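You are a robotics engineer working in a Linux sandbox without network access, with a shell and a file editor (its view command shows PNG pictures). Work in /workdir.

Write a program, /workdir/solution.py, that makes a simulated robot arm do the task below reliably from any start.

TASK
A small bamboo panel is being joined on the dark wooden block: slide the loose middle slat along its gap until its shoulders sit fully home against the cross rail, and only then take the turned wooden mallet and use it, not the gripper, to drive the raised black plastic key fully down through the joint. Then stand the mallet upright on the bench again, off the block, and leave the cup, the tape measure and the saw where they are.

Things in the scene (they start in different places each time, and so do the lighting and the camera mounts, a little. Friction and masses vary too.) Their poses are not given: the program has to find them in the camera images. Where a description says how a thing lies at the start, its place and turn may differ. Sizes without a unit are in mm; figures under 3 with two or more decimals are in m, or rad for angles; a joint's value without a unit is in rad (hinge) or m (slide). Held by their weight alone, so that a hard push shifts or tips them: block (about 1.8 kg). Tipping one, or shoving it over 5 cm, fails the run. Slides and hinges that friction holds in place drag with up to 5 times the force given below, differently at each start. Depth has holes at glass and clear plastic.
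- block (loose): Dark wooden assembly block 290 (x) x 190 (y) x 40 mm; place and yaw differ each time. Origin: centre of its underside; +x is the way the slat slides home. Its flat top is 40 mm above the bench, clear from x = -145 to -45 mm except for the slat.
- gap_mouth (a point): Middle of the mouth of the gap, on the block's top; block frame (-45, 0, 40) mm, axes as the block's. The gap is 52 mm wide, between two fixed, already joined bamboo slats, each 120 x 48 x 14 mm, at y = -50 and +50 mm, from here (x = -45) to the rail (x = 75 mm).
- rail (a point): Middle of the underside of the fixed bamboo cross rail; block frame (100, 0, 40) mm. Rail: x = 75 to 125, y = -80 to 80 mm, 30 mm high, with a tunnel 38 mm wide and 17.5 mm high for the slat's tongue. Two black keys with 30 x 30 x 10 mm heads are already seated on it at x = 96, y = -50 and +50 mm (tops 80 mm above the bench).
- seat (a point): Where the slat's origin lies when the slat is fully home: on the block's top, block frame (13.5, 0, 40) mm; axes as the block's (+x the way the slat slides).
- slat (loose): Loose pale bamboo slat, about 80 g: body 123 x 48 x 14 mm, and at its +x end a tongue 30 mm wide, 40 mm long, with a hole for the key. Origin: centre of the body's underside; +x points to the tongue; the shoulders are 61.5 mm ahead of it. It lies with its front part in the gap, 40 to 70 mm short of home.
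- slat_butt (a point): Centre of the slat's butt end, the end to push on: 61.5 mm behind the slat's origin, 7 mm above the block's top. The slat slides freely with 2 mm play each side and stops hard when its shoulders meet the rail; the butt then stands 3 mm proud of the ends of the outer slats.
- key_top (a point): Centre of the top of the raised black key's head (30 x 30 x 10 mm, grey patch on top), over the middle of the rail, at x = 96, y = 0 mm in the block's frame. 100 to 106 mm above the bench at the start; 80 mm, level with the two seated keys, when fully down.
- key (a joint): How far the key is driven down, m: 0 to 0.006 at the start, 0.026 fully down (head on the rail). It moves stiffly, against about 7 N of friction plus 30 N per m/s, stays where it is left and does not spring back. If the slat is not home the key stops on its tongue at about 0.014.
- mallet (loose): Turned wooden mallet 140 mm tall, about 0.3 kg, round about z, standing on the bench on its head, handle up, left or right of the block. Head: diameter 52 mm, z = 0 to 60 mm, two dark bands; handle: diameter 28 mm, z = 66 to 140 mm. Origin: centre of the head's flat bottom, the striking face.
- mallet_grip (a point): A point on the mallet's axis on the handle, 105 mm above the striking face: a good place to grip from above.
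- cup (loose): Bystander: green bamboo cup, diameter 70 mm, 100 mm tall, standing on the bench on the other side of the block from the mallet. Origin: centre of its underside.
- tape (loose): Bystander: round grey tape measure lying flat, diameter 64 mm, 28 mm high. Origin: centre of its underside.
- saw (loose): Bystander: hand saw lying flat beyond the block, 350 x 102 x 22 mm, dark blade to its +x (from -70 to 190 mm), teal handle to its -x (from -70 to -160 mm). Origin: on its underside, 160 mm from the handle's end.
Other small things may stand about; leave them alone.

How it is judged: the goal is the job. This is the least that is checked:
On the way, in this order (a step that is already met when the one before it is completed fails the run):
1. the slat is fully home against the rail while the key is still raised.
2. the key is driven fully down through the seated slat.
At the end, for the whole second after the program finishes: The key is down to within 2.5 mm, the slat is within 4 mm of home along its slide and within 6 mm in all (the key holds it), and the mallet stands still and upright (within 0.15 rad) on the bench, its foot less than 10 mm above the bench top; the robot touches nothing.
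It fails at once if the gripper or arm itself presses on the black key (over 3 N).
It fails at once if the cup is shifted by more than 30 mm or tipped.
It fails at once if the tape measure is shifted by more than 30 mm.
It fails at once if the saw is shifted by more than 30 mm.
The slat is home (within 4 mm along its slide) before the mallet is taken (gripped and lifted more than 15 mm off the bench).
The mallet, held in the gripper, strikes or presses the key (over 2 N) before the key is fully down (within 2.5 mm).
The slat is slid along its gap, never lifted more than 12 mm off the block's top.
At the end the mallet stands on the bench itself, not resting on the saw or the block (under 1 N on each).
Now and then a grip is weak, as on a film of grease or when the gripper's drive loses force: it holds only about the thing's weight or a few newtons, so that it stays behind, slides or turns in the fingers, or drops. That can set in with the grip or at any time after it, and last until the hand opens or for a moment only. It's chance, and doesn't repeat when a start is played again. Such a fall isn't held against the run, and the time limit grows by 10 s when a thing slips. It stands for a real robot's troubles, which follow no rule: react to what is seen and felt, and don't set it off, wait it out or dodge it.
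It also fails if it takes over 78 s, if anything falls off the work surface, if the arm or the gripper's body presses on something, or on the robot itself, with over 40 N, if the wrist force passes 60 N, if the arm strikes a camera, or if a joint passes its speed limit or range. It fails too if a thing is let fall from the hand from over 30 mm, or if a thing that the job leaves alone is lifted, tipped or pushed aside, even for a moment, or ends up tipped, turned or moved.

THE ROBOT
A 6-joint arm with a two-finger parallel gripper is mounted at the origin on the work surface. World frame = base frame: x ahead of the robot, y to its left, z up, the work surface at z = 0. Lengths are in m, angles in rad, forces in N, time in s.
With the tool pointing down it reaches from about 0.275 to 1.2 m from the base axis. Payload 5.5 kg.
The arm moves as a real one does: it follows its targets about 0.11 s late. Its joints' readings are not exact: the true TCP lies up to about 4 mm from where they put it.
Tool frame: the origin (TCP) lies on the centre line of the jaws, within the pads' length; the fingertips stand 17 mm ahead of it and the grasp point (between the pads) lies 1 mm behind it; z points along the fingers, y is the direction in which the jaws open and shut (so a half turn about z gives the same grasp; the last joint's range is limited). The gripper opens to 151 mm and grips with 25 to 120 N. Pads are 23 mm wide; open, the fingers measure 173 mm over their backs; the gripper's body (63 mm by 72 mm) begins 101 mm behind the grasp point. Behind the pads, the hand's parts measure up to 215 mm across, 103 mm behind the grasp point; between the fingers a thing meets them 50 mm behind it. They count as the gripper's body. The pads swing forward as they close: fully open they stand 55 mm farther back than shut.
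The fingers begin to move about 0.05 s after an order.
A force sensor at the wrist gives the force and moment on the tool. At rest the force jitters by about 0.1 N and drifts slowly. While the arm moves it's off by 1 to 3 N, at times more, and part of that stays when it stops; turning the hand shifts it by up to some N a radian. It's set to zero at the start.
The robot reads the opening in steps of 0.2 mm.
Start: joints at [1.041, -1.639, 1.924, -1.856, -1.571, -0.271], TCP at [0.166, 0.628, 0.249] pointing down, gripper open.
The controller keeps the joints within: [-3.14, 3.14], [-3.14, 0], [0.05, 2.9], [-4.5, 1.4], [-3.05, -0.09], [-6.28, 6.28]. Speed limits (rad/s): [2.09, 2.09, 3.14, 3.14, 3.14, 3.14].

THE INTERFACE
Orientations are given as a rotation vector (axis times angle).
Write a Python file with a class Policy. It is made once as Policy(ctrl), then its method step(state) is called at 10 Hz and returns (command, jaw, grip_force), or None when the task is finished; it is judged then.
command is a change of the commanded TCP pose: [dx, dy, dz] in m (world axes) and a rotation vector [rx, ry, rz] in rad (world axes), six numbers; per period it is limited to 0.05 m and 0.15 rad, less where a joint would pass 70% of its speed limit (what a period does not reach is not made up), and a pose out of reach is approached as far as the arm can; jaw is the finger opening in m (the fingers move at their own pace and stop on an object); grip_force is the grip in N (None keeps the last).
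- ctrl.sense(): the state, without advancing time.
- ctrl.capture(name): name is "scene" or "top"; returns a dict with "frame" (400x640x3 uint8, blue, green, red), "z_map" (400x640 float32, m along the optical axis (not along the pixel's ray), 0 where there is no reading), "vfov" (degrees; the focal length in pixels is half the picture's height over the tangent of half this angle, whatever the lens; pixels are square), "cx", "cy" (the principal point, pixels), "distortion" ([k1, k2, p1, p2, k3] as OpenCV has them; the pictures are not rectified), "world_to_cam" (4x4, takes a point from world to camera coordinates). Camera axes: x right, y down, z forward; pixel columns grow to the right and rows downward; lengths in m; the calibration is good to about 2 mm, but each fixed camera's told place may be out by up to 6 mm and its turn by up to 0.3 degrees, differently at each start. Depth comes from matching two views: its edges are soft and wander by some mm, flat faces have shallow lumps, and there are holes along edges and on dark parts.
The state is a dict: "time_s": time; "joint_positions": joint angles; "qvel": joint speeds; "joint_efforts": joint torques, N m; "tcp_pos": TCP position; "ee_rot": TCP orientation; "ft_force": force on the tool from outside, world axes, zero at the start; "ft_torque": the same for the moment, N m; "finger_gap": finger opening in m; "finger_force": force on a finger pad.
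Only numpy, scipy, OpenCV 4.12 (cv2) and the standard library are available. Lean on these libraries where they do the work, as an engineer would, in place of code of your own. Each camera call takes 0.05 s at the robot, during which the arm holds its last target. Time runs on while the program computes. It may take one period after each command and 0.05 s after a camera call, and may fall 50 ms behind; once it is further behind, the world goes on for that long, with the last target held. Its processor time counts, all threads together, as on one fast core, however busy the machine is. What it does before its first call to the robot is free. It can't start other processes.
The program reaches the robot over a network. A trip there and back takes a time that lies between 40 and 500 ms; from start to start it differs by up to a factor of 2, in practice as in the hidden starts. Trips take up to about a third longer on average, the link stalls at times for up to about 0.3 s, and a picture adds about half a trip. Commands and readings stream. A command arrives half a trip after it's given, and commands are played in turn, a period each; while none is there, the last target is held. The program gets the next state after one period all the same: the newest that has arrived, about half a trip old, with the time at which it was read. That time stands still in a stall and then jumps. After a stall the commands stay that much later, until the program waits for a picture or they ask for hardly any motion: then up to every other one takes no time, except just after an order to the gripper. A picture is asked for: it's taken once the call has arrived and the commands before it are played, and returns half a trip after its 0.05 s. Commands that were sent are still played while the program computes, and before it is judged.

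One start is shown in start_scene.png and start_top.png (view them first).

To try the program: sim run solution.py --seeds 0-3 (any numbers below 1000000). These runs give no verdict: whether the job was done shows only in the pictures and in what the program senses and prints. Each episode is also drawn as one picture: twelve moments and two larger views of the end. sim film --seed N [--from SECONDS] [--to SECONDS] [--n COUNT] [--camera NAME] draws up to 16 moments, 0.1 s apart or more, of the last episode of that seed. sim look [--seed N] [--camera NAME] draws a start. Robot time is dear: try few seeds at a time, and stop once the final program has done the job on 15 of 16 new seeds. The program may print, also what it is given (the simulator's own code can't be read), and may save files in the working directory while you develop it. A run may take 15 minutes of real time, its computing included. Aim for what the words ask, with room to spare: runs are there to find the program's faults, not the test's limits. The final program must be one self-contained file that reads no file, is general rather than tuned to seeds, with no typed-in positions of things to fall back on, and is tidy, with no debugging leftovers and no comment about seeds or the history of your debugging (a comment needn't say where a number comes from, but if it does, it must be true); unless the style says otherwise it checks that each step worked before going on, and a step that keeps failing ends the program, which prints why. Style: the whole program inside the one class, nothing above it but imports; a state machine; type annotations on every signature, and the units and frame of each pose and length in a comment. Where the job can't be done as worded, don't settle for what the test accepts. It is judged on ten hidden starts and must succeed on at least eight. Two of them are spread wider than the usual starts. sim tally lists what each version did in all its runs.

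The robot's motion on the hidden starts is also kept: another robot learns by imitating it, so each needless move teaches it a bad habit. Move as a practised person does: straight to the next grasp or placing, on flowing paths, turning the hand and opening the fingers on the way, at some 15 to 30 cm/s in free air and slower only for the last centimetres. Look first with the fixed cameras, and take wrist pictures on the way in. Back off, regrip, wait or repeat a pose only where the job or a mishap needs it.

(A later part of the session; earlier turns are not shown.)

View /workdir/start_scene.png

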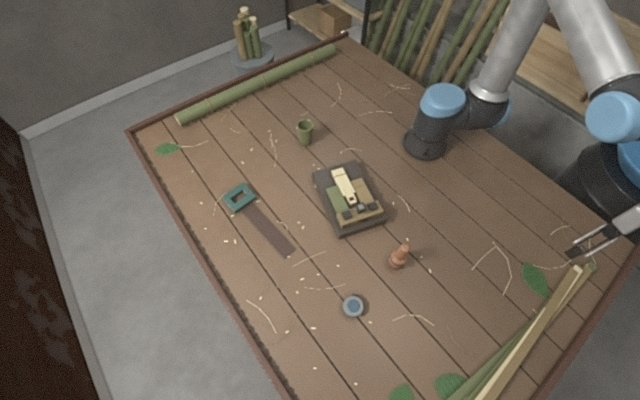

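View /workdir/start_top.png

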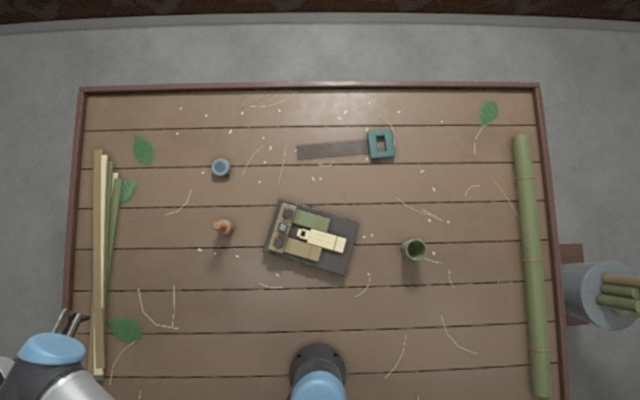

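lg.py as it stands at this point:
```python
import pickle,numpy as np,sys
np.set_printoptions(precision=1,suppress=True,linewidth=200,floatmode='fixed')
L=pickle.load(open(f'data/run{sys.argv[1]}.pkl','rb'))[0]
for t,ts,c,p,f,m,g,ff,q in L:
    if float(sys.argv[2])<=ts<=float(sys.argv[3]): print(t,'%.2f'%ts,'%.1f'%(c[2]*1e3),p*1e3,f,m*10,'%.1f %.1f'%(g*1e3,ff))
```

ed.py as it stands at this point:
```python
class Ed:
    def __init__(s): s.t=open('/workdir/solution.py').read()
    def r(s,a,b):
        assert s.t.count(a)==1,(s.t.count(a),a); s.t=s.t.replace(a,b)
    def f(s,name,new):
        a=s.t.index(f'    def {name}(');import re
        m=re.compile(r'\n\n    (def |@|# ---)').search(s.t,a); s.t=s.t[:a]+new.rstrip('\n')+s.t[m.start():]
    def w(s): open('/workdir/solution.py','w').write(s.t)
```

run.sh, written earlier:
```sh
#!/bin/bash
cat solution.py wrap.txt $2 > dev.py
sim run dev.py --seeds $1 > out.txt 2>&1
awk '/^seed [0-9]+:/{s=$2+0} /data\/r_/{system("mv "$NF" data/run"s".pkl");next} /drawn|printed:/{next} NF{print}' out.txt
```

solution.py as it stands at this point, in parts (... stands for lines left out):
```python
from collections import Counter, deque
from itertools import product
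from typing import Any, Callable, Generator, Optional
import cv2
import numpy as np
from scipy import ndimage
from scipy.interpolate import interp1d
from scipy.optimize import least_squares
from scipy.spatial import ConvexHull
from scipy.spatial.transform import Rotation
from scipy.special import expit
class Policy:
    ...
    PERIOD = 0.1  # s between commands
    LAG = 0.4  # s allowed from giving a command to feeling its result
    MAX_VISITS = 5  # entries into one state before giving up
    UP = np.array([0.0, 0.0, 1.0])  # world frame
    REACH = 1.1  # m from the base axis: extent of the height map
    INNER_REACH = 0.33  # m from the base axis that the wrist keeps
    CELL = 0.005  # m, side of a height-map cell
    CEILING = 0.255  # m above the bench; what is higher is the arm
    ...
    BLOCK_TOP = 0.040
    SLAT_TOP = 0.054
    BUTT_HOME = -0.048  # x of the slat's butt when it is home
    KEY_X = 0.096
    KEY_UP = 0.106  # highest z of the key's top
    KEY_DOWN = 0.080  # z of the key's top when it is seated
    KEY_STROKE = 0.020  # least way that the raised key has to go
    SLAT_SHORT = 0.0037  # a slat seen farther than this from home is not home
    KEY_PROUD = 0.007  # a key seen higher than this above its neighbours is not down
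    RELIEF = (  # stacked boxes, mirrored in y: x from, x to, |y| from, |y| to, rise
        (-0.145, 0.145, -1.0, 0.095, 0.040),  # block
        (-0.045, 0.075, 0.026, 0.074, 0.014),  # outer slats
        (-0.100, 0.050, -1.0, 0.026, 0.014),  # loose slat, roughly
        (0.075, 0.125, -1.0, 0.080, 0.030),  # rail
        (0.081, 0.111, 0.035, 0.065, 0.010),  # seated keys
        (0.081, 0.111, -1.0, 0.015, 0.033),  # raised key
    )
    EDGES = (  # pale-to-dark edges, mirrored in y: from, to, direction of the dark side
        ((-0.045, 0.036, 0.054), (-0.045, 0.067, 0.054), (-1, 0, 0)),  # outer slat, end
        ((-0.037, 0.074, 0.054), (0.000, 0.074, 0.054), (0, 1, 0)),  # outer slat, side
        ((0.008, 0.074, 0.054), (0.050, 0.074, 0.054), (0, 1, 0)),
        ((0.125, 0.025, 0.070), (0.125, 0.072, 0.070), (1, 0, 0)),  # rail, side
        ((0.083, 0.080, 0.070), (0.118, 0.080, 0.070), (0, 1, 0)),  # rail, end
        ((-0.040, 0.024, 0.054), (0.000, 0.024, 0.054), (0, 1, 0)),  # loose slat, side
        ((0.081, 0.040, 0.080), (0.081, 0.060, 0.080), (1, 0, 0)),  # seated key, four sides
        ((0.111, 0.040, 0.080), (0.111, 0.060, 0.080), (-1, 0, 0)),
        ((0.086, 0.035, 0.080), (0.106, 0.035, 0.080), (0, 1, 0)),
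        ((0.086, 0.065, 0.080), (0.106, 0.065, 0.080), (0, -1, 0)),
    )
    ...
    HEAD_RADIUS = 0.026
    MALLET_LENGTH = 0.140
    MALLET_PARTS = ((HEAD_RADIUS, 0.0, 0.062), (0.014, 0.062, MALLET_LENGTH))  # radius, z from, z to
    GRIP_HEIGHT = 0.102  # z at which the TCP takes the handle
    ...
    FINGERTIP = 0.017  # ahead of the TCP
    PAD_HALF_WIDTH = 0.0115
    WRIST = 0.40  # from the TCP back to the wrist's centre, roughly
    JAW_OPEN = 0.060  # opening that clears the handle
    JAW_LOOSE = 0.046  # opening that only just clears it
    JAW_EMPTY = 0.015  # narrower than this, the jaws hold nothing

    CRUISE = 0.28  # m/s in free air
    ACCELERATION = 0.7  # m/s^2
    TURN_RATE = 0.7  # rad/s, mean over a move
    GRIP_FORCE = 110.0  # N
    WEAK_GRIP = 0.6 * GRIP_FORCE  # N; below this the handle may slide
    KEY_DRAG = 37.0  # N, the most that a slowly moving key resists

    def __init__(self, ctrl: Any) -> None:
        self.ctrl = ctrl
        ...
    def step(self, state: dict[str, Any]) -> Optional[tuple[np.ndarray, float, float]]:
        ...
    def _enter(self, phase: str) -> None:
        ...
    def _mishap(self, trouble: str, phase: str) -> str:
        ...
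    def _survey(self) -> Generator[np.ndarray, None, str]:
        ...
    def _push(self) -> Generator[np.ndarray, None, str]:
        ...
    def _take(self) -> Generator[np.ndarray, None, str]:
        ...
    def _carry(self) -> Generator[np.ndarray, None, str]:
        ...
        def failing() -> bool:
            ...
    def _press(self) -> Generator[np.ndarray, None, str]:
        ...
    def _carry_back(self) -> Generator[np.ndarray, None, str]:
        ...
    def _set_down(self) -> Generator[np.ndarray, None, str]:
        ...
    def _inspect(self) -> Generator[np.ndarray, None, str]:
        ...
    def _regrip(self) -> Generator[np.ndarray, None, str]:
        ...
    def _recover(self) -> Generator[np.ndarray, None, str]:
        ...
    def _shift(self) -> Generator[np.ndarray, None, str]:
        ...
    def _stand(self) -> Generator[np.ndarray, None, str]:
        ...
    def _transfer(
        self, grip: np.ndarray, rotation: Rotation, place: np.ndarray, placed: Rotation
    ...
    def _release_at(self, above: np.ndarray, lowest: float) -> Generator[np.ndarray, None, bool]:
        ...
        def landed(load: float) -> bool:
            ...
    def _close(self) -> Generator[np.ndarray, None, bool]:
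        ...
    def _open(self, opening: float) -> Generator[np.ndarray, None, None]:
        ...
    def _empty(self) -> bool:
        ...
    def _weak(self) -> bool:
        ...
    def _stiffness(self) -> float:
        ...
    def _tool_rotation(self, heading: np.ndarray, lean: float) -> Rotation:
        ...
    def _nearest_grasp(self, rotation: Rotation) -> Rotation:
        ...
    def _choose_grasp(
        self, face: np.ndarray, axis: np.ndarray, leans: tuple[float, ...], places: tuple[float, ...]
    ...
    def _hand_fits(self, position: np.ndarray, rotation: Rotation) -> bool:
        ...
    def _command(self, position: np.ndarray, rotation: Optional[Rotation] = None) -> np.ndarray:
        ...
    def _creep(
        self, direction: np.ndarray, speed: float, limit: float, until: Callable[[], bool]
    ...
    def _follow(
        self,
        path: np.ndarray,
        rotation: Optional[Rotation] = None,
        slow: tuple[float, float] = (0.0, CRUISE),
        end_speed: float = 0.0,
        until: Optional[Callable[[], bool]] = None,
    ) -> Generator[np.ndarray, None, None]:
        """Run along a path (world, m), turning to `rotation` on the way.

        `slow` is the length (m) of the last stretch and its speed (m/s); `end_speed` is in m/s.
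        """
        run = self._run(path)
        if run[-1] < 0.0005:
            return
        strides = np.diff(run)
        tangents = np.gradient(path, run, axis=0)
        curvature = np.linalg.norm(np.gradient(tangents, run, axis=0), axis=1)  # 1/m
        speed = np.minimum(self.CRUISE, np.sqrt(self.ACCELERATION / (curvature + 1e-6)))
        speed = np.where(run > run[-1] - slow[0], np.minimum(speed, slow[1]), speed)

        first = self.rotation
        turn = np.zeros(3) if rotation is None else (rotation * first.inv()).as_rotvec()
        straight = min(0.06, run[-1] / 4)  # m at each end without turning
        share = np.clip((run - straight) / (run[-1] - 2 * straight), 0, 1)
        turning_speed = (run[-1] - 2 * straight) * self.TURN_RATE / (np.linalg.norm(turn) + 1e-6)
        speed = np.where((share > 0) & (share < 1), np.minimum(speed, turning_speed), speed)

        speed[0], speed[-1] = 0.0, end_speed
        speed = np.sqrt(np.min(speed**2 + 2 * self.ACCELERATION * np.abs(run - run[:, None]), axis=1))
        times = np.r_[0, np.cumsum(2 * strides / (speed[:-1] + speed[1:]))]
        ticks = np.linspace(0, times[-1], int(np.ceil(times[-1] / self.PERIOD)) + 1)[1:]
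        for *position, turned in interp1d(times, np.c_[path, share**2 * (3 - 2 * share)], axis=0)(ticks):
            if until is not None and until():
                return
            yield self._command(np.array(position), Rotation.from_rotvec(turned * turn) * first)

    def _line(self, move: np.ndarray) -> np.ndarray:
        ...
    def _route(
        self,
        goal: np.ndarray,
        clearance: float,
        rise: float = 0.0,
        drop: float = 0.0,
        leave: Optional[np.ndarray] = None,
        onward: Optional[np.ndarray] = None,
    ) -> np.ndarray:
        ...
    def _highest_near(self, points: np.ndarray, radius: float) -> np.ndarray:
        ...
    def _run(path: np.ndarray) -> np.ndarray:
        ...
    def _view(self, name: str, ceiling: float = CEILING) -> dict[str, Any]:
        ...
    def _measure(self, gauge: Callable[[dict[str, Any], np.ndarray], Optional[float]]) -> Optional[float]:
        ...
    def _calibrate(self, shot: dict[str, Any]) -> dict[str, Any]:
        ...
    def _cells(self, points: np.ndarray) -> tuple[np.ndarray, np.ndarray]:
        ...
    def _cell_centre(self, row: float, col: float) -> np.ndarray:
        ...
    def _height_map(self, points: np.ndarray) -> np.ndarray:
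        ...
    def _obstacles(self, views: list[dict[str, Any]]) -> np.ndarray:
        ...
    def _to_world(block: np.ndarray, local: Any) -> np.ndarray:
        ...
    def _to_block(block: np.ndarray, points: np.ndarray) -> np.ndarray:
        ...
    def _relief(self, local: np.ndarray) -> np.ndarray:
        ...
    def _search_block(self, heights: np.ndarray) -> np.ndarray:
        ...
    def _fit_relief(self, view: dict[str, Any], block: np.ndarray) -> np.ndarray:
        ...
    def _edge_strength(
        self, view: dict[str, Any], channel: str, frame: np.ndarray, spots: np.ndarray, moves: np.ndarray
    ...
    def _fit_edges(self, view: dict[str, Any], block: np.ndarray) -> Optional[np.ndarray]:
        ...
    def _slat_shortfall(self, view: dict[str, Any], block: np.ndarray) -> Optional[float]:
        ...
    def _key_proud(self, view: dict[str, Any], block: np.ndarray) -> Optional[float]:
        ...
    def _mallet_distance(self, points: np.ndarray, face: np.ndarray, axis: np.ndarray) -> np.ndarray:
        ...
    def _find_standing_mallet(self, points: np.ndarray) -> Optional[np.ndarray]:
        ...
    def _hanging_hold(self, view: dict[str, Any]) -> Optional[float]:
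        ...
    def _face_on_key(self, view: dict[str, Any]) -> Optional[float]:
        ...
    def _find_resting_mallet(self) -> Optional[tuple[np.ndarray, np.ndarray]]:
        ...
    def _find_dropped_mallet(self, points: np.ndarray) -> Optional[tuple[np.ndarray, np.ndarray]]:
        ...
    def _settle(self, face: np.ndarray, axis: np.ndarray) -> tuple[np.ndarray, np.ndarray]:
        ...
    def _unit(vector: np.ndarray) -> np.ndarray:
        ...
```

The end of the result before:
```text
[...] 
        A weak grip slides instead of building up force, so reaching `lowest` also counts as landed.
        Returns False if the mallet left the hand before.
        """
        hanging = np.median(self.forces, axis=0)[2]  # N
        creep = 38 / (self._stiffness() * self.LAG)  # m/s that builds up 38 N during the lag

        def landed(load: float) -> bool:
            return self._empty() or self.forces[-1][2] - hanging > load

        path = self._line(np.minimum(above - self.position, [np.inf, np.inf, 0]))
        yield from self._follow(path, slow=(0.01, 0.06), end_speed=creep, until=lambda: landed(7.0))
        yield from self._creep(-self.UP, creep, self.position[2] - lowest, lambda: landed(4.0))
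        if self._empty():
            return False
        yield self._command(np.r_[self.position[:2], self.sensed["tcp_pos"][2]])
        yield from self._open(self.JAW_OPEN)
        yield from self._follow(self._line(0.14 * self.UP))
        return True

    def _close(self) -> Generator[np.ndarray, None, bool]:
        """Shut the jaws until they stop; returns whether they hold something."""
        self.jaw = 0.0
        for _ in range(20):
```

```bash
cd /workdir; python3 lg.py 3 9.8 11.2;  python3 lg.py 3 14.2 15.3; python3 - <<'E'
import pickle,cv2,numpy as np
I=[pickle.load(open(f'/workdir/data/run{s}.pkl','rb'))[1][i][3]['frame'][y:y+110,x:x+130] for s,i,x,y in((104,1,250,150),(109,1,290,130),(3,3,360,220))]
cv2.imwrite('/workdir/a.png',cv2.resize(np.hstack(I),None,fx=4,fy=4,interpolation=cv2.INTER_CUBIC))
E
```

View /workdir/a.png

```text
carry 9.83 105.5 [537.5 388.5 102.5] [-1.5 -0.2  6.4] [-1.2  2.6  0.1] 23.9 110.8
carry 9.93 115.7 [537.4 388.5 102.4] [-0.6 -0.2  4.7] [ 0.3  1.0 -0.1] 23.9 112.1
carry 10.03 132.9 [537.0 388.3 102.2] [-1.0  0.8 -2.1] [ 1.0  2.2 -0.1] 26.9 17.7
set_down 10.13 132.9 [536.7 388.2 104.8] [-0.8  0.4 -2.8] [ 0.2 -0.1 -0.1] 27.1 13.7
set_down 10.23 132.1 [536.7 388.2 113.1] [-0.1 -0.8 -3.3] [ 0.2 -0.9 -0.1] 27.1 13.6
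set_down 10.54 131.2 [537.2 388.4 132.9] [-0.2  0.6 -0.6] [ 0.7 -1.8  0.1] 26.7 13.5
set_down 10.65 130.4 [537.2 388.4 132.8] [-0.3  0.6  1.1] [ 1.0 -2.2  0.0] 26.7 13.8
set_down 10.75 129.5 [537.3 388.4 132.2] [0.1 0.4 1.0] [ 0.4 -2.1  0.1] 26.7 14.1
set_down 10.85 128.7 [537.3 388.4 131.4] [0.3 0.4 1.2] [ 0.2 -2.2 -0.0] 26.7 14.4
set_down 10.95 127.8 [537.3 388.4 130.6] [-0.0  0.5  1.3] [ 0.2 -2.0  0.1] 26.7 14.8
set_down 11.05 127.0 [537.3 388.4 129.7] [0.0 0.4 1.7] [ 0.2 -1.9  0.1] 26.7 15.1
set_down 11.15 126.1 [537.3 388.4 128.9] [0.2 0.0 1.6] [ 0.3 -1.8 -0.2] 26.7 15.5
set_down 14.25 99.9 [537.2 388.4 102.6] [-0.4  0.5  1.1] [ 0.2 -0.3 -0.0] 27.1 13.6
set_down 14.35 99.1 [537.2 388.4 101.7] [-0.0  0.0  1.2] [ 0.0 -0.2  0.1] 27.1 13.6
set_down 14.45 98.2 [537.2 388.4 100.9] [-0.4  0.4  1.1] [ 0.1 -0.3 -0.1] 27.1 13.6
set_down 14.55 97.4 [537.2 388.4 100.0] [-0.4  0.2  1.2] [ 0.1 -0.3  0.2] 27.1 13.6
set_down 14.64 96.5 [537.2 388.4  99.2] [-0.6  0.0  1.1] [ 0.1 -0.2  0.1] 27.1 13.6
set_down 14.74 95.7 [537.2 388.4  98.4] [-0.7  0.6  1.2] [ 0.1 -0.2  0.2] 27.1 13.6
set_down 14.85 97.5 [537.2 388.4  97.5] [-0.7  0.0  1.3] [ 0.0 -0.3  0.1] 27.1 13.6
set_down 14.95 97.5 [537.2 388.4  96.6] [-0.4  0.4  1.2] [ 0.1 -0.1 -0.0] 27.1 13.6
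set_down 15.05 97.5 [537.1 388.3  96.3] [-0.6 -0.1 -1.9] [ 0.5 -1.0 -0.0] 27.1 13.3
set_down 15.14 100.7 [537.0 388.3  97.1] [-0.5  0.4  0.3] [ 0.1  0.1 -0.1] 33.6 0.0
set_down 15.25 108.9 [537.1 388.3  97.5] [-0.6  0.3  0.1] [0.1 0.2 0.2] 50.9 0.0
```

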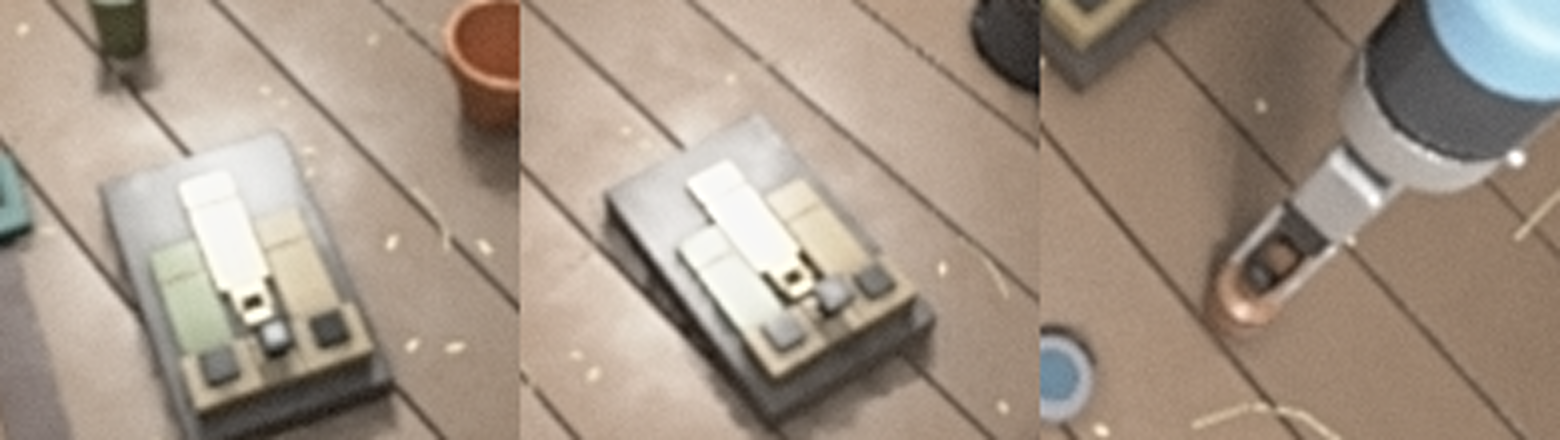

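```bash
cd /workdir; python3 - <<'E'
from ed import Ed
e=Ed()
e.r('''block: np.ndarray) -> Optional[float]:
        """How far (m along block x) the slat's''','''block: np.ndarray, most: float = SLAT_FAR) -> Optional[float]:
        """How far (m along block x, up to `most`) the slat's''')
e.r("np.arange(-0.008, 0.093, 0.0005)","np.arange(-0.008, most, 0.0005)")
e.r('''    SLAT_SHORT =''','''    SLAT_FAR = 0.093  # farthest from home that the slat is looked for
    SLAT_SHORT =''')
e.r('''        shortfall = self._measure(self._slat_shortfall)
''','''        most = 0.012 + abs(offset) if felt else self.SLAT_FAR  # m; a butt that was felt is at the fingers
        shortfall = self._measure(partial(self._slat_shortfall, most=most))
''')
e.r("from itertools","from functools import partial\nfrom itertools")
e.r("np.arange(0.082, 0.158, 0.0005)","np.arange(0.082, min(0.158, centre[2] + 0.005), 0.0005)")
e.r("        hanging = np.median(self.forces, axis=0)[2]  # N\n","""        lifts = np.array(self.forces)[:, 2]  # world z, N
        hanging = min(np.median(lifts), np.median(lifts[-3:]))  # the mallet may only just have been lifted
""")
e.r('''            peak = min(drag + 38, 52) if room > self.KEY_DOWN - creep_from else min(drag + 30, 52)  # N
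''','''            above_seat = self.position[2] - self.hold > self.KEY_DOWN
            peak = min(drag + (38 if above_seat else 30), 52)  # N of load allowed by the time a stop is felt
''')
e.r("np.linspace(0, 0.14, 8)[:, None] * axis, 0.035).max()","np.linspace(0, self.MALLET_LENGTH, 8)[:, None] * axis, 0.035).max()")
e.r("seated = self._to_world(self.block, [seat, 0, height])","seated = self._to_world(self.block, [seat, 0, height])  # TCP (world, m)")
e.r("behind = seated - (self.shortfall + 0.016) * along","behind = seated - (self.shortfall + 0.016) * along  # TCP (world, m)")
e.r("grip = self.face + self.hand_offset + self.GRIP_HEIGHT * self.UP","grip = self.face + self.hand_offset + self.GRIP_HEIGHT * self.UP  # TCP (world, m)")
e.r("self.KEY_UP + self.hold + 0.012])","self.KEY_UP + self.hold + 0.012])  # TCP (world, m)")
e.r("(self.hold + 0.04) * self.UP","(self.hold + 0.04) * self.UP  # TCP (world, m)")
e.r("(self.hold + self.hold_doubt) * self.UP","(self.hold + self.hold_doubt) * self.UP  # TCP (world, m)")
e.r("place = self.home + along * self.UP","place = self.home + along * self.UP  # TCP (world, m)")
e.r("self.HEAD_RADIUS * self.UP - 0.06 * axis","self.HEAD_RADIUS * self.UP - 0.06 * axis  # world, m")
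e.r("if at_slat else None","if at_slat else None  # world, m")
e.r("rotation.apply([0, 0, -self.WRIST])","rotation.apply([0, 0, -self.WRIST])  # world, m")
e.r("free = np.median(list(self.forces)[-8:], axis=0)","free = np.median(list(self.forces)[-8:], axis=0)  # wrist force while the slat slides (world, N)")
e.r("middle = face + 0.06 * axis","middle = face + 0.06 * axis  # world, m")
e.w()
E
awk 'length>120{print FILENAME": "FNR}' solution.py; ./run.sh 109,111,113
```

```text
seed 109: stopped at 6.00 s: the program stopped with an error, or used up its computing time (6.0 s, 0.16 s of it while the program computed)
  peaks (forces smoothed over 0.04 s; joint_speed as a share of its limit): {'wrist_N': 5.21, 'joint_speed': 0.36}
    Traceback (most recent call last):
      File "/workdir/dev.py", line 956, in step
        r=super().step(st);s.n+=1
      File "/workdir/dev.py", line 141, in step
        return next(self.running), self.jaw, self.GRIP_FORCE
               ~~~~^^^^^^^^^^^^^^
      File "/workdir/dev.py", line 208, in _push
        shortfall = self._measure(partial(self._slat_shortfall, most=most))
      File "/workdir/dev.py", line 663, in _measure
        length = None if block is None else gauge(view, block)
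                                            ~~~~~^^^^^^^^^^^^^
    TypeError: Policy.__init__.<locals>.w() got an unexpected keyword argument 'most'
        _slat_shortfall 0.0535;    _slat_shortfall None;    _find_standing_mallet [0.3851 0.3387 0.    ];
    0.0 push [0.4635 0.0242 1.4368] 
seed 111: stopped at 6.55 s: the program stopped with an error, or used up its computing time (6.55 s, 0.16 s of it while the program computed)
  peaks (forces smoothed over 0.04 s; joint_speed as a share of its limit): {'wrist_N': 4.35, 'joint_speed': 0.36}
    Traceback (most recent call last):
      File "/workdir/dev.py", line 956, in step
        r=super().step(st);s.n+=1
      File "/workdir/dev.py", line 141, in step
        return next(self.running), self.jaw, self.GRIP_FORCE
               ~~~~^^^^^^^^^^^^^^
      File "/workdir/dev.py", line 208, in _push
        shortfall = self._measure(partial(self._slat_shortfall, most=most))
      File "/workdir/dev.py", line 663, in _measure
        length = None if block is None else gauge(view, block)
                                            ~~~~~^^^^^^^^^^^^^
    TypeError: Policy.__init__.<locals>.w() got an unexpected keyword argument 'most'
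        _slat_shortfall 0.0485;    _slat_shortfall 0.05;    _find_standing_mallet [0.3559 0.236  0.    ];
    0.0 push [0.4316 0.0424 1.6958] 
seed 113: stopped at 5.93 s: the program stopped with an error, or used up its computing time (5.93 s, 0.17 s of it while the program computed)
  peaks (forces smoothed over 0.04 s; joint_speed as a share of its limit): {'wrist_N': 4.85, 'joint_speed': 0.37}
    Traceback (most recent call last):
      File "/workdir/dev.py", line 956, in step
        r=super().step(st);s.n+=1
      File "/workdir/dev.py", line 141, in step
        return next(self.running), self.jaw, self.GRIP_FORCE
               ~~~~^^^^^^^^^^^^^^
      File "/workdir/dev.py", line 208, in _push
        shortfall = self._measure(partial(self._slat_shortfall, most=most))
      File "/workdir/dev.py", line 663, in _measure
        length = None if block is None else gauge(view, block)
                                            ~~~~~^^^^^^^^^^^^^
    TypeError: Policy.__init__.<locals>.w() got an unexpected keyword argument 'most'
        _slat_shortfall 0.0585;    _slat_shortfall 0.0575;    _find_standing_mallet [ 0.4591 -0.2013  0.    ];
    0.0 push [0.4221 0.0556 1.6625] 
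3 run
```

```bash
cd /workdir; sed -i 's/g=getattr(s,f)):/g=getattr(s,f),**k):/; s/r=g(\*a)/r=g(*a,**k)/' wrap.txt; ./run.sh 109,111,113; python3 - <<'E'
import pickle,cv2,numpy as np
o=[]
for s in(109,111,113):
    L=pickle.load(open(f'/workdir/data/run{s}.pkl','rb'))[0];P=np.array([l[3] for l in L]);C=np.array([l[2] for l in L]);im=np.full((330,1600,3),255,'uint8')
    col={'push':(255,0,0),'take':(0,160,0),'carry':(0,0,255),'press':(0,0,0)}
    v=np.linalg.norm(np.diff(C,axis=0),axis=1)*10
    for i in range(len(P)-2):
        c=col.get(L[i][0],(200,0,200));f=lambda p:(int(660-p[1]*1e3),int(310-p[2]*1e3))
        cv2.line(im,f(P[i]),f(P[i+1]),c);cv2.circle(im,f(P[i]),2,c,-1);cv2.line(im,(920+3*i,int(310-v[i]*1e3)),(923+3*i,int(310-v[i+1]*1e3)),c)
    o.append(im)
cv2.imwrite('/workdir/a.png',np.vstack(o))
E
```

View /workdir/a.png

```text
seed 109: ran (20.6 s, 0.12 s of it while the program computed)
  peaks (forces smoothed over 0.04 s; joint_speed as a share of its limit): {'wrist_N': 25.52, 'joint_speed': 0.36}
        _slat_shortfall 0.0535;    _slat_shortfall None;    _find_standing_mallet [0.3851 0.3387 0.    ];
    0.0 push [0.4635 0.0242 1.4368]     _slat_shortfall 0.0;
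    5.7 take [-0.0002 -0.0018 -0.    ] 
    9.1 carry 0.1025 
    11.0 press  
    13.9 carry_back 0.1023 
    15.8 set_down      _hanging_hold 0.099;    _key_proud 0.0046;
    19.1 inspect      _find_standing_mallet [0.3857 0.3371 0.    ];
    19.1 done  Done: slat home, key down, mallet standing on the bench.
seed 111: ran (20.86 s, 0.14 s of it while the program computed)
  peaks (forces smoothed over 0.04 s; joint_speed as a share of its limit): {'wrist_N': 19.42, 'joint_speed': 0.36}
        _slat_shortfall 0.0485;    _slat_shortfall 0.05;    _find_standing_mallet [0.3559 0.236  0.    ];
    0.0 push [0.4316 0.0424 1.6958]     _slat_shortfall 0.002;
    6.1 take [-0.0003  0.0024  0.    ] 
    9.0 carry 0.1025 
    10.6 press      _face_on_key 0.0824;
    13.9 carry_back 0.1024 
    15.8 set_down      _hanging_hold 0.0945;    _key_proud -0.0021;
    19.3 inspect      _find_standing_mallet [0.3535 0.2342 0.    ];
    19.3 done  Done: slat home, key down, mallet standing on the bench.
seed 113: ran (21.53 s, 0.14 s of it while the program computed)
  peaks (forces smoothed over 0.04 s; joint_speed as a share of its limit): {'wrist_N': 21.2, 'joint_speed': 0.37}
        _slat_shortfall 0.0585;    _slat_shortfall 0.0575;    _find_standing_mallet [ 0.4591 -0.2013  0.    ];
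    0.0 push [0.4221 0.0556 1.6625]     _slat_shortfall 0.0005;
    5.7 take [ 0.0001 -0.0007 -0.    ] 
    8.3 carry 0.1027 
    10.7 press  
    14.5 carry_back 0.1026 
    16.8 set_down      _hanging_hold 0.1005;    _key_proud 0.0018;
    20.0 inspect      _find_standing_mallet [ 0.4591 -0.2002  0.    ];
    20.0 done  Done: slat home, key down, mallet standing on the bench.
3 run
```

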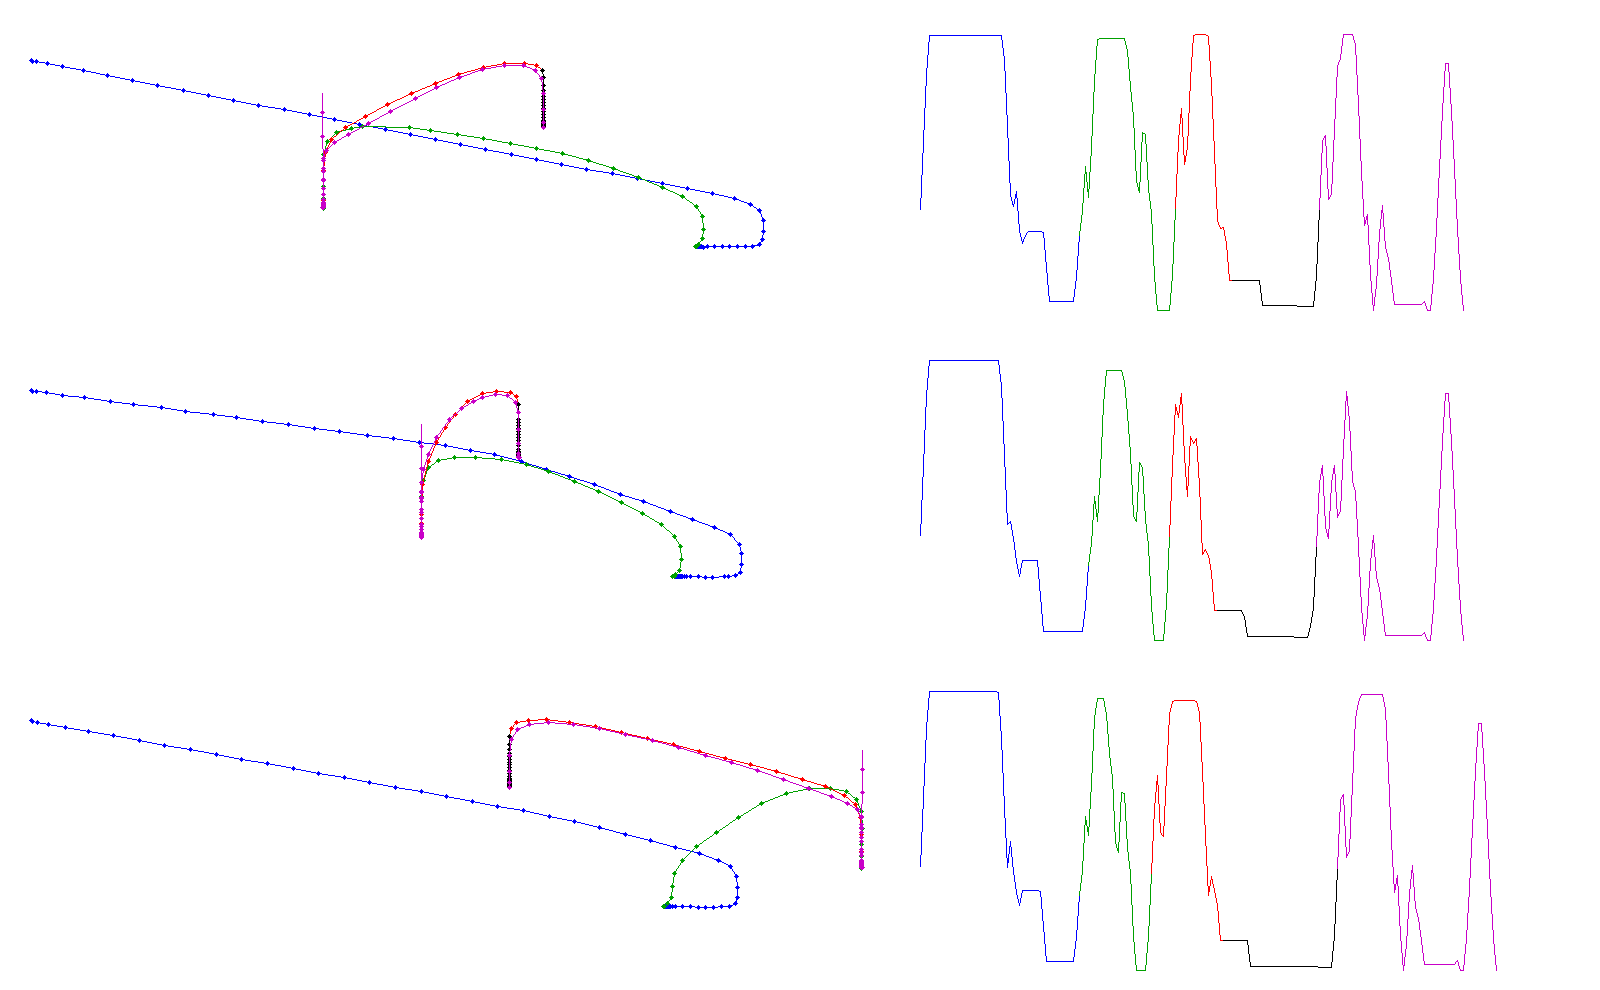

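```bash
cd /workdir; python3 - <<'E'
from ed import Ed
e=Ed()
e.r("    ACCELERATION = 0.7  # m/s^2\n","    ACCELERATION = 0.7  # m/s^2 along the path\n    CORNERING = 1.3  # m/s^2 across it\n")
e.r("np.sqrt(self.ACCELERATION / (curv","np.sqrt(self.CORNERING / (curv")
e.w()
E
cat > ends.py <<'E'
import cv2,re,sys,numpy as np
o=[]
for x in re.findall(r'picture: (\S+)',open(sys.argv[1]).read()):
    im=cv2.imread(x)[675+90:675+330,780:1100];im=cv2.resize(im,None,fx=1.5,fy=1.5,interpolation=cv2.INTER_CUBIC);cv2.putText(im,x.split('_')[-1][:-4],(4,20),0,.7,(255,255,255),2);o.append(im)
cv2.imwrite('a.png',np.vstack([np.hstack(o[i:i+4]) for i in range(0,len(o),4)]))
E
sim run solution.py --seeds 2000-2007 > fin1.txt; grep -v -e drawn -e printed: fin1.txt | sed 's/(forces.*limit)//'; python3 ends.py fin1.txt
```

View /workdir/a.png

```text
seed 2000: ran (19.82 s, 0.16 s of it while the program computed)
  peaks : {'wrist_N': 24.81, 'joint_speed': 0.33}
    Done: slat home, key down, mallet standing on the bench.
seed 2001: ran (20.11 s, 0.13 s of it while the program computed)
  peaks : {'wrist_N': 27.49, 'joint_speed': 0.27}
    Done: slat home, key down, mallet standing on the bench.
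seed 2002: ran (20.57 s, 0.15 s of it while the program computed)
  peaks : {'wrist_N': 22.79, 'joint_speed': 0.37}
    Done: slat home, key down, mallet standing on the bench.
seed 2003: ran (21.02 s, 0.15 s of it while the program computed)
  peaks : {'wrist_N': 22.08, 'joint_speed': 0.29}
    Done: slat home, key down, mallet standing on the bench.
seed 2004: ran (22.14 s, 0.12 s of it while the program computed)
  peaks : {'wrist_N': 27.36, 'joint_speed': 0.28}
    Done: slat home, key down, mallet standing on the bench.
seed 2005: ran (22.24 s, 0.13 s of it while the program computed)
  peaks : {'wrist_N': 21.89, 'joint_speed': 0.31}
    Done: slat home, key down, mallet standing on the bench.
seed 2006: ran (21.77 s, 0.14 s of it while the program computed)
  peaks : {'wrist_N': 27.4, 'joint_speed': 0.31}
    Done: slat home, key down, mallet standing on the bench.
seed 2007: ran (21.85 s, 0.14 s of it while the program computed)
  peaks : {'wrist_N': 20.43, 'joint_speed': 0.35}
    Done: slat home, key down, mallet standing on the bench.
8 run
```

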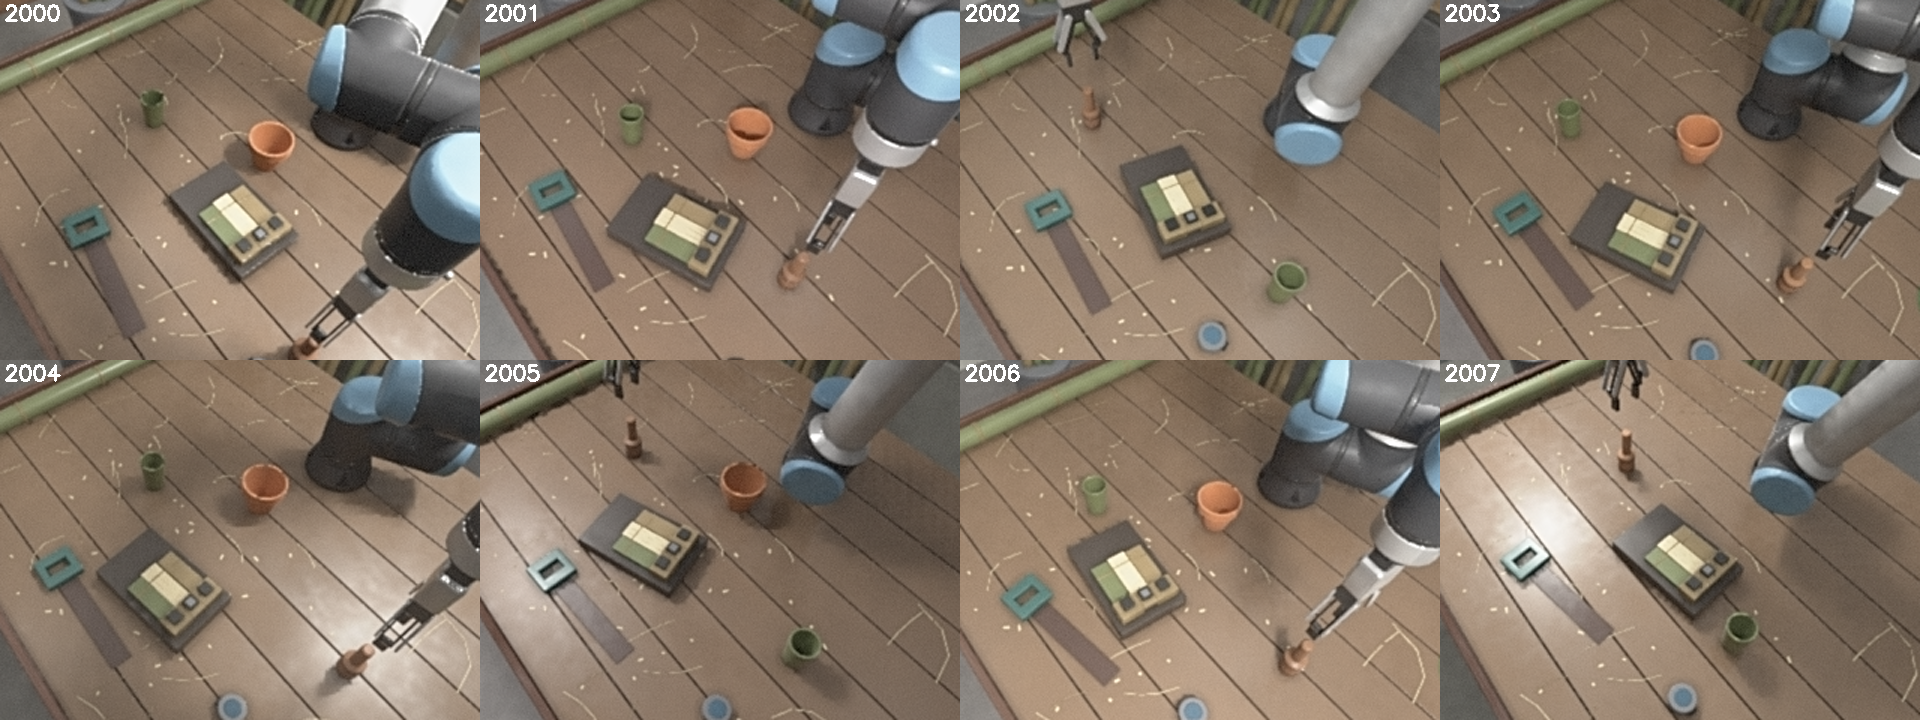

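```bash
cd /workdir; sim run solution.py --seeds 2008-2015 > fin2.txt; grep -v -e drawn -e printed: fin2.txt | sed 's/(forces.*limit)//'; python3 ends.py fin2.txt; sim tally | tail -5; grep -niE "seed|debug|DBG|open\(" solution.py | grep -v _open; python3 - <<'E'
import ast
t=ast.parse(open('/workdir/solution.py').read());print({type(n).__name__ for n in t.body})
print([f.name for f in ast.walk(t) if isinstance(f,ast.FunctionDef) and (f.returns is None or any(a.annotation is None and a.arg!='self' for a in f.args.args))])
E
```

View /workdir/a.png

```text
seed 2008: ran (25.42 s, 0.16 s of it while the program computed)
  peaks : {'wrist_N': 24.25, 'joint_speed': 0.35}
    10.5 s, carry: the grip is weak
    Done: slat home, key down, mallet standing on the bench.
seed 2009: ran (21.99 s, 0.15 s of it while the program computed)
  peaks : {'wrist_N': 25.73, 'joint_speed': 0.39}
    Done: slat home, key down, mallet standing on the bench.
seed 2010: ran (21.89 s, 0.17 s of it while the program computed)
  peaks : {'wrist_N': 27.86, 'joint_speed': 0.39}
    Done: slat home, key down, mallet standing on the bench.
seed 2011: ran (21.44 s, 0.16 s of it while the program computed)
  peaks : {'wrist_N': 27.53, 'joint_speed': 0.3}
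    Done: slat home, key down, mallet standing on the bench.
seed 2012: ran (21.03 s, 0.13 s of it while the program computed)
  peaks : {'wrist_N': 26.7, 'joint_speed': 0.31}
    Done: slat home, key down, mallet standing on the bench.
seed 2013: ran (33.15 s, 0.12 s of it while the program computed)
  peaks : {'wrist_N': 20.66, 'joint_speed': 0.31}
    10.2 s, carry: the grip is weak
    16.7 s, carry: the grip is weak
    Done: slat home, key down, mallet standing on the bench.
seed 2014: ran (30.32 s, 0.13 s of it while the program computed)
  peaks : {'wrist_N': 23.78, 'joint_speed': 0.27}
    9.6 s, carry: the grip is weak
    Done: slat home, key down, mallet standing on the bench.
seed 2015: ran (19.92 s, 0.13 s of it while the program computed)
  peaks : {'wrist_N': 25.29, 'joint_speed': 0.28}
    Done: slat home, key down, mallet standing on the bench.
8 run
version 13, dev.py: 1 runs, on seeds 3; peak wrist force 20 N, highest fall 71 mm, largest shift of a thing to be left alone 0 mm
version 14, dev.py: 24 runs, on seeds 100-123; peak wrist force 0 N, highest fall 0 mm, largest shift of a thing to be left alone 0 mm
version 15, dev.py: 3 runs, on seeds 109,111,113; peak wrist force 5 N, highest fall 0 mm, largest shift of a thing to be left alone 0 mm
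version 16, dev.py: 3 runs, on seeds 109,111,113; peak wrist force 26 N, highest fall 0 mm, largest shift of a thing to be left alone 0 mm
version 17, solution.py as it stands: 16 runs, on seeds 2000-2015; peak wrist force 28 N, highest fall 0 mm, largest shift of a thing to be left alone 0 mm
{'Import', 'ClassDef', 'ImportFrom'}
[]
```

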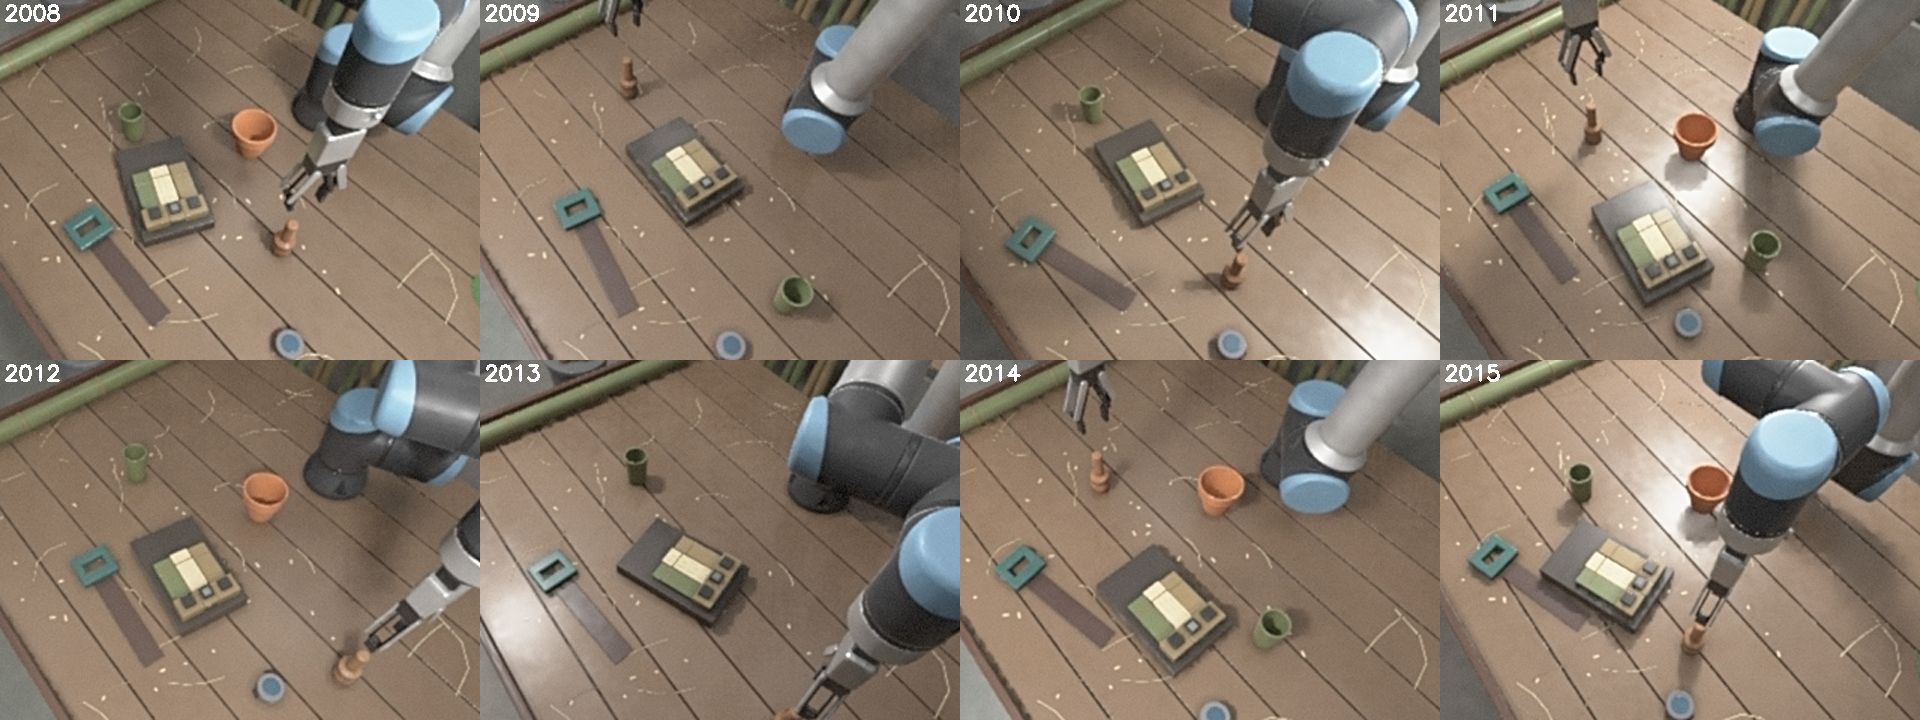

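```bash
cd /workdir; python3 -c "
import cv2,glob,numpy as np
cv2.imwrite('a.png',np.vstack([cv2.imread(glob.glob(f'pics/film_*_{s}.png')[0])[675:] for s in(2000,2013)]))"; sim tally
```

View /workdir/a.png

```text
versions 1-5: 22 runs
version 6, dev.py: 3 runs, on seeds 3,5,10; peak wrist force 23 N, highest fall 90 mm, largest shift of a thing to be left alone 0 mm
version 7, dev.py: 2 runs, on seeds 3,5; peak wrist force 25 N, highest fall 90 mm, largest shift of a thing to be left alone 0 mm
version 8, dev.py: 1 runs, on seeds 4; peak wrist force 25 N, highest fall 0 mm, largest shift of a thing to be left alone 0 mm
version 9, dev.py: 1 runs, on seeds 6; peak wrist force 24 N, highest fall 0 mm, largest shift of a thing to be left alone 0 mm
version 10, dev.py: 1 runs, on seeds 3; peak wrist force 10 N, highest fall 79 mm, largest shift of a thing to be left alone 0 mm
version 11, dev.py: 1 runs, on seeds 6; peak wrist force 23 N, highest fall 0 mm, largest shift of a thing to be left alone 0 mm
version 12, dev.py: 2 runs, on seeds 1-2; peak wrist force 39 N, highest fall 71 mm, largest shift of a thing to be left alone 0 mm
version 13, dev.py: 1 runs, on seeds 3; peak wrist force 20 N, highest fall 71 mm, largest shift of a thing to be left alone 0 mm
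version 14, dev.py: 24 runs, on seeds 100-123; peak wrist force 0 N, highest fall 0 mm, largest shift of a thing to be left alone 0 mm
version 15, dev.py: 3 runs, on seeds 109,111,113; peak wrist force 5 N, highest fall 0 mm, largest shift of a thing to be left alone 0 mm
version 16, dev.py: 3 runs, on seeds 109,111,113; peak wrist force 26 N, highest fall 0 mm, largest shift of a thing to be left alone 0 mm
version 17, solution.py as it stands: 16 runs, on seeds 2000-2015; peak wrist force 28 N, highest fall 0 mm, largest shift of a thing to be left alone 0 mm
```

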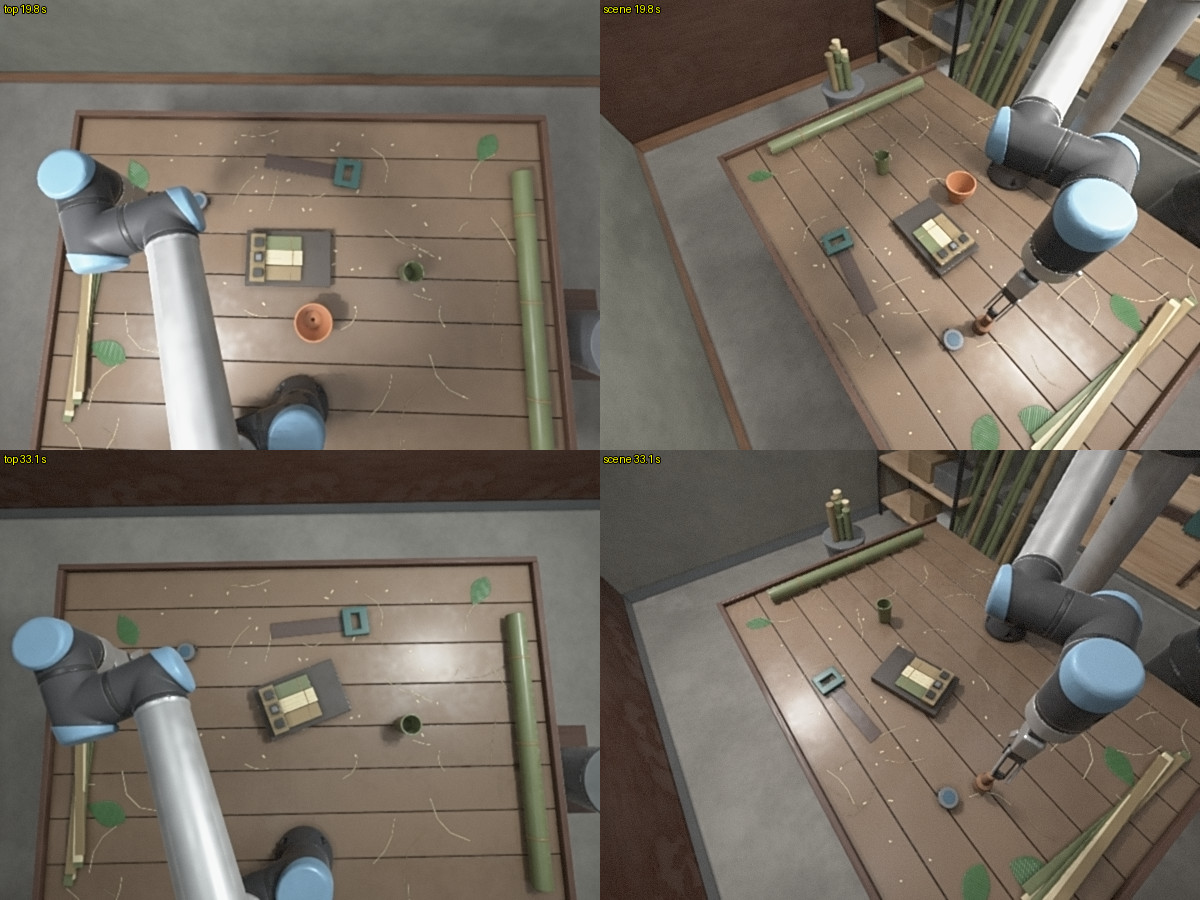

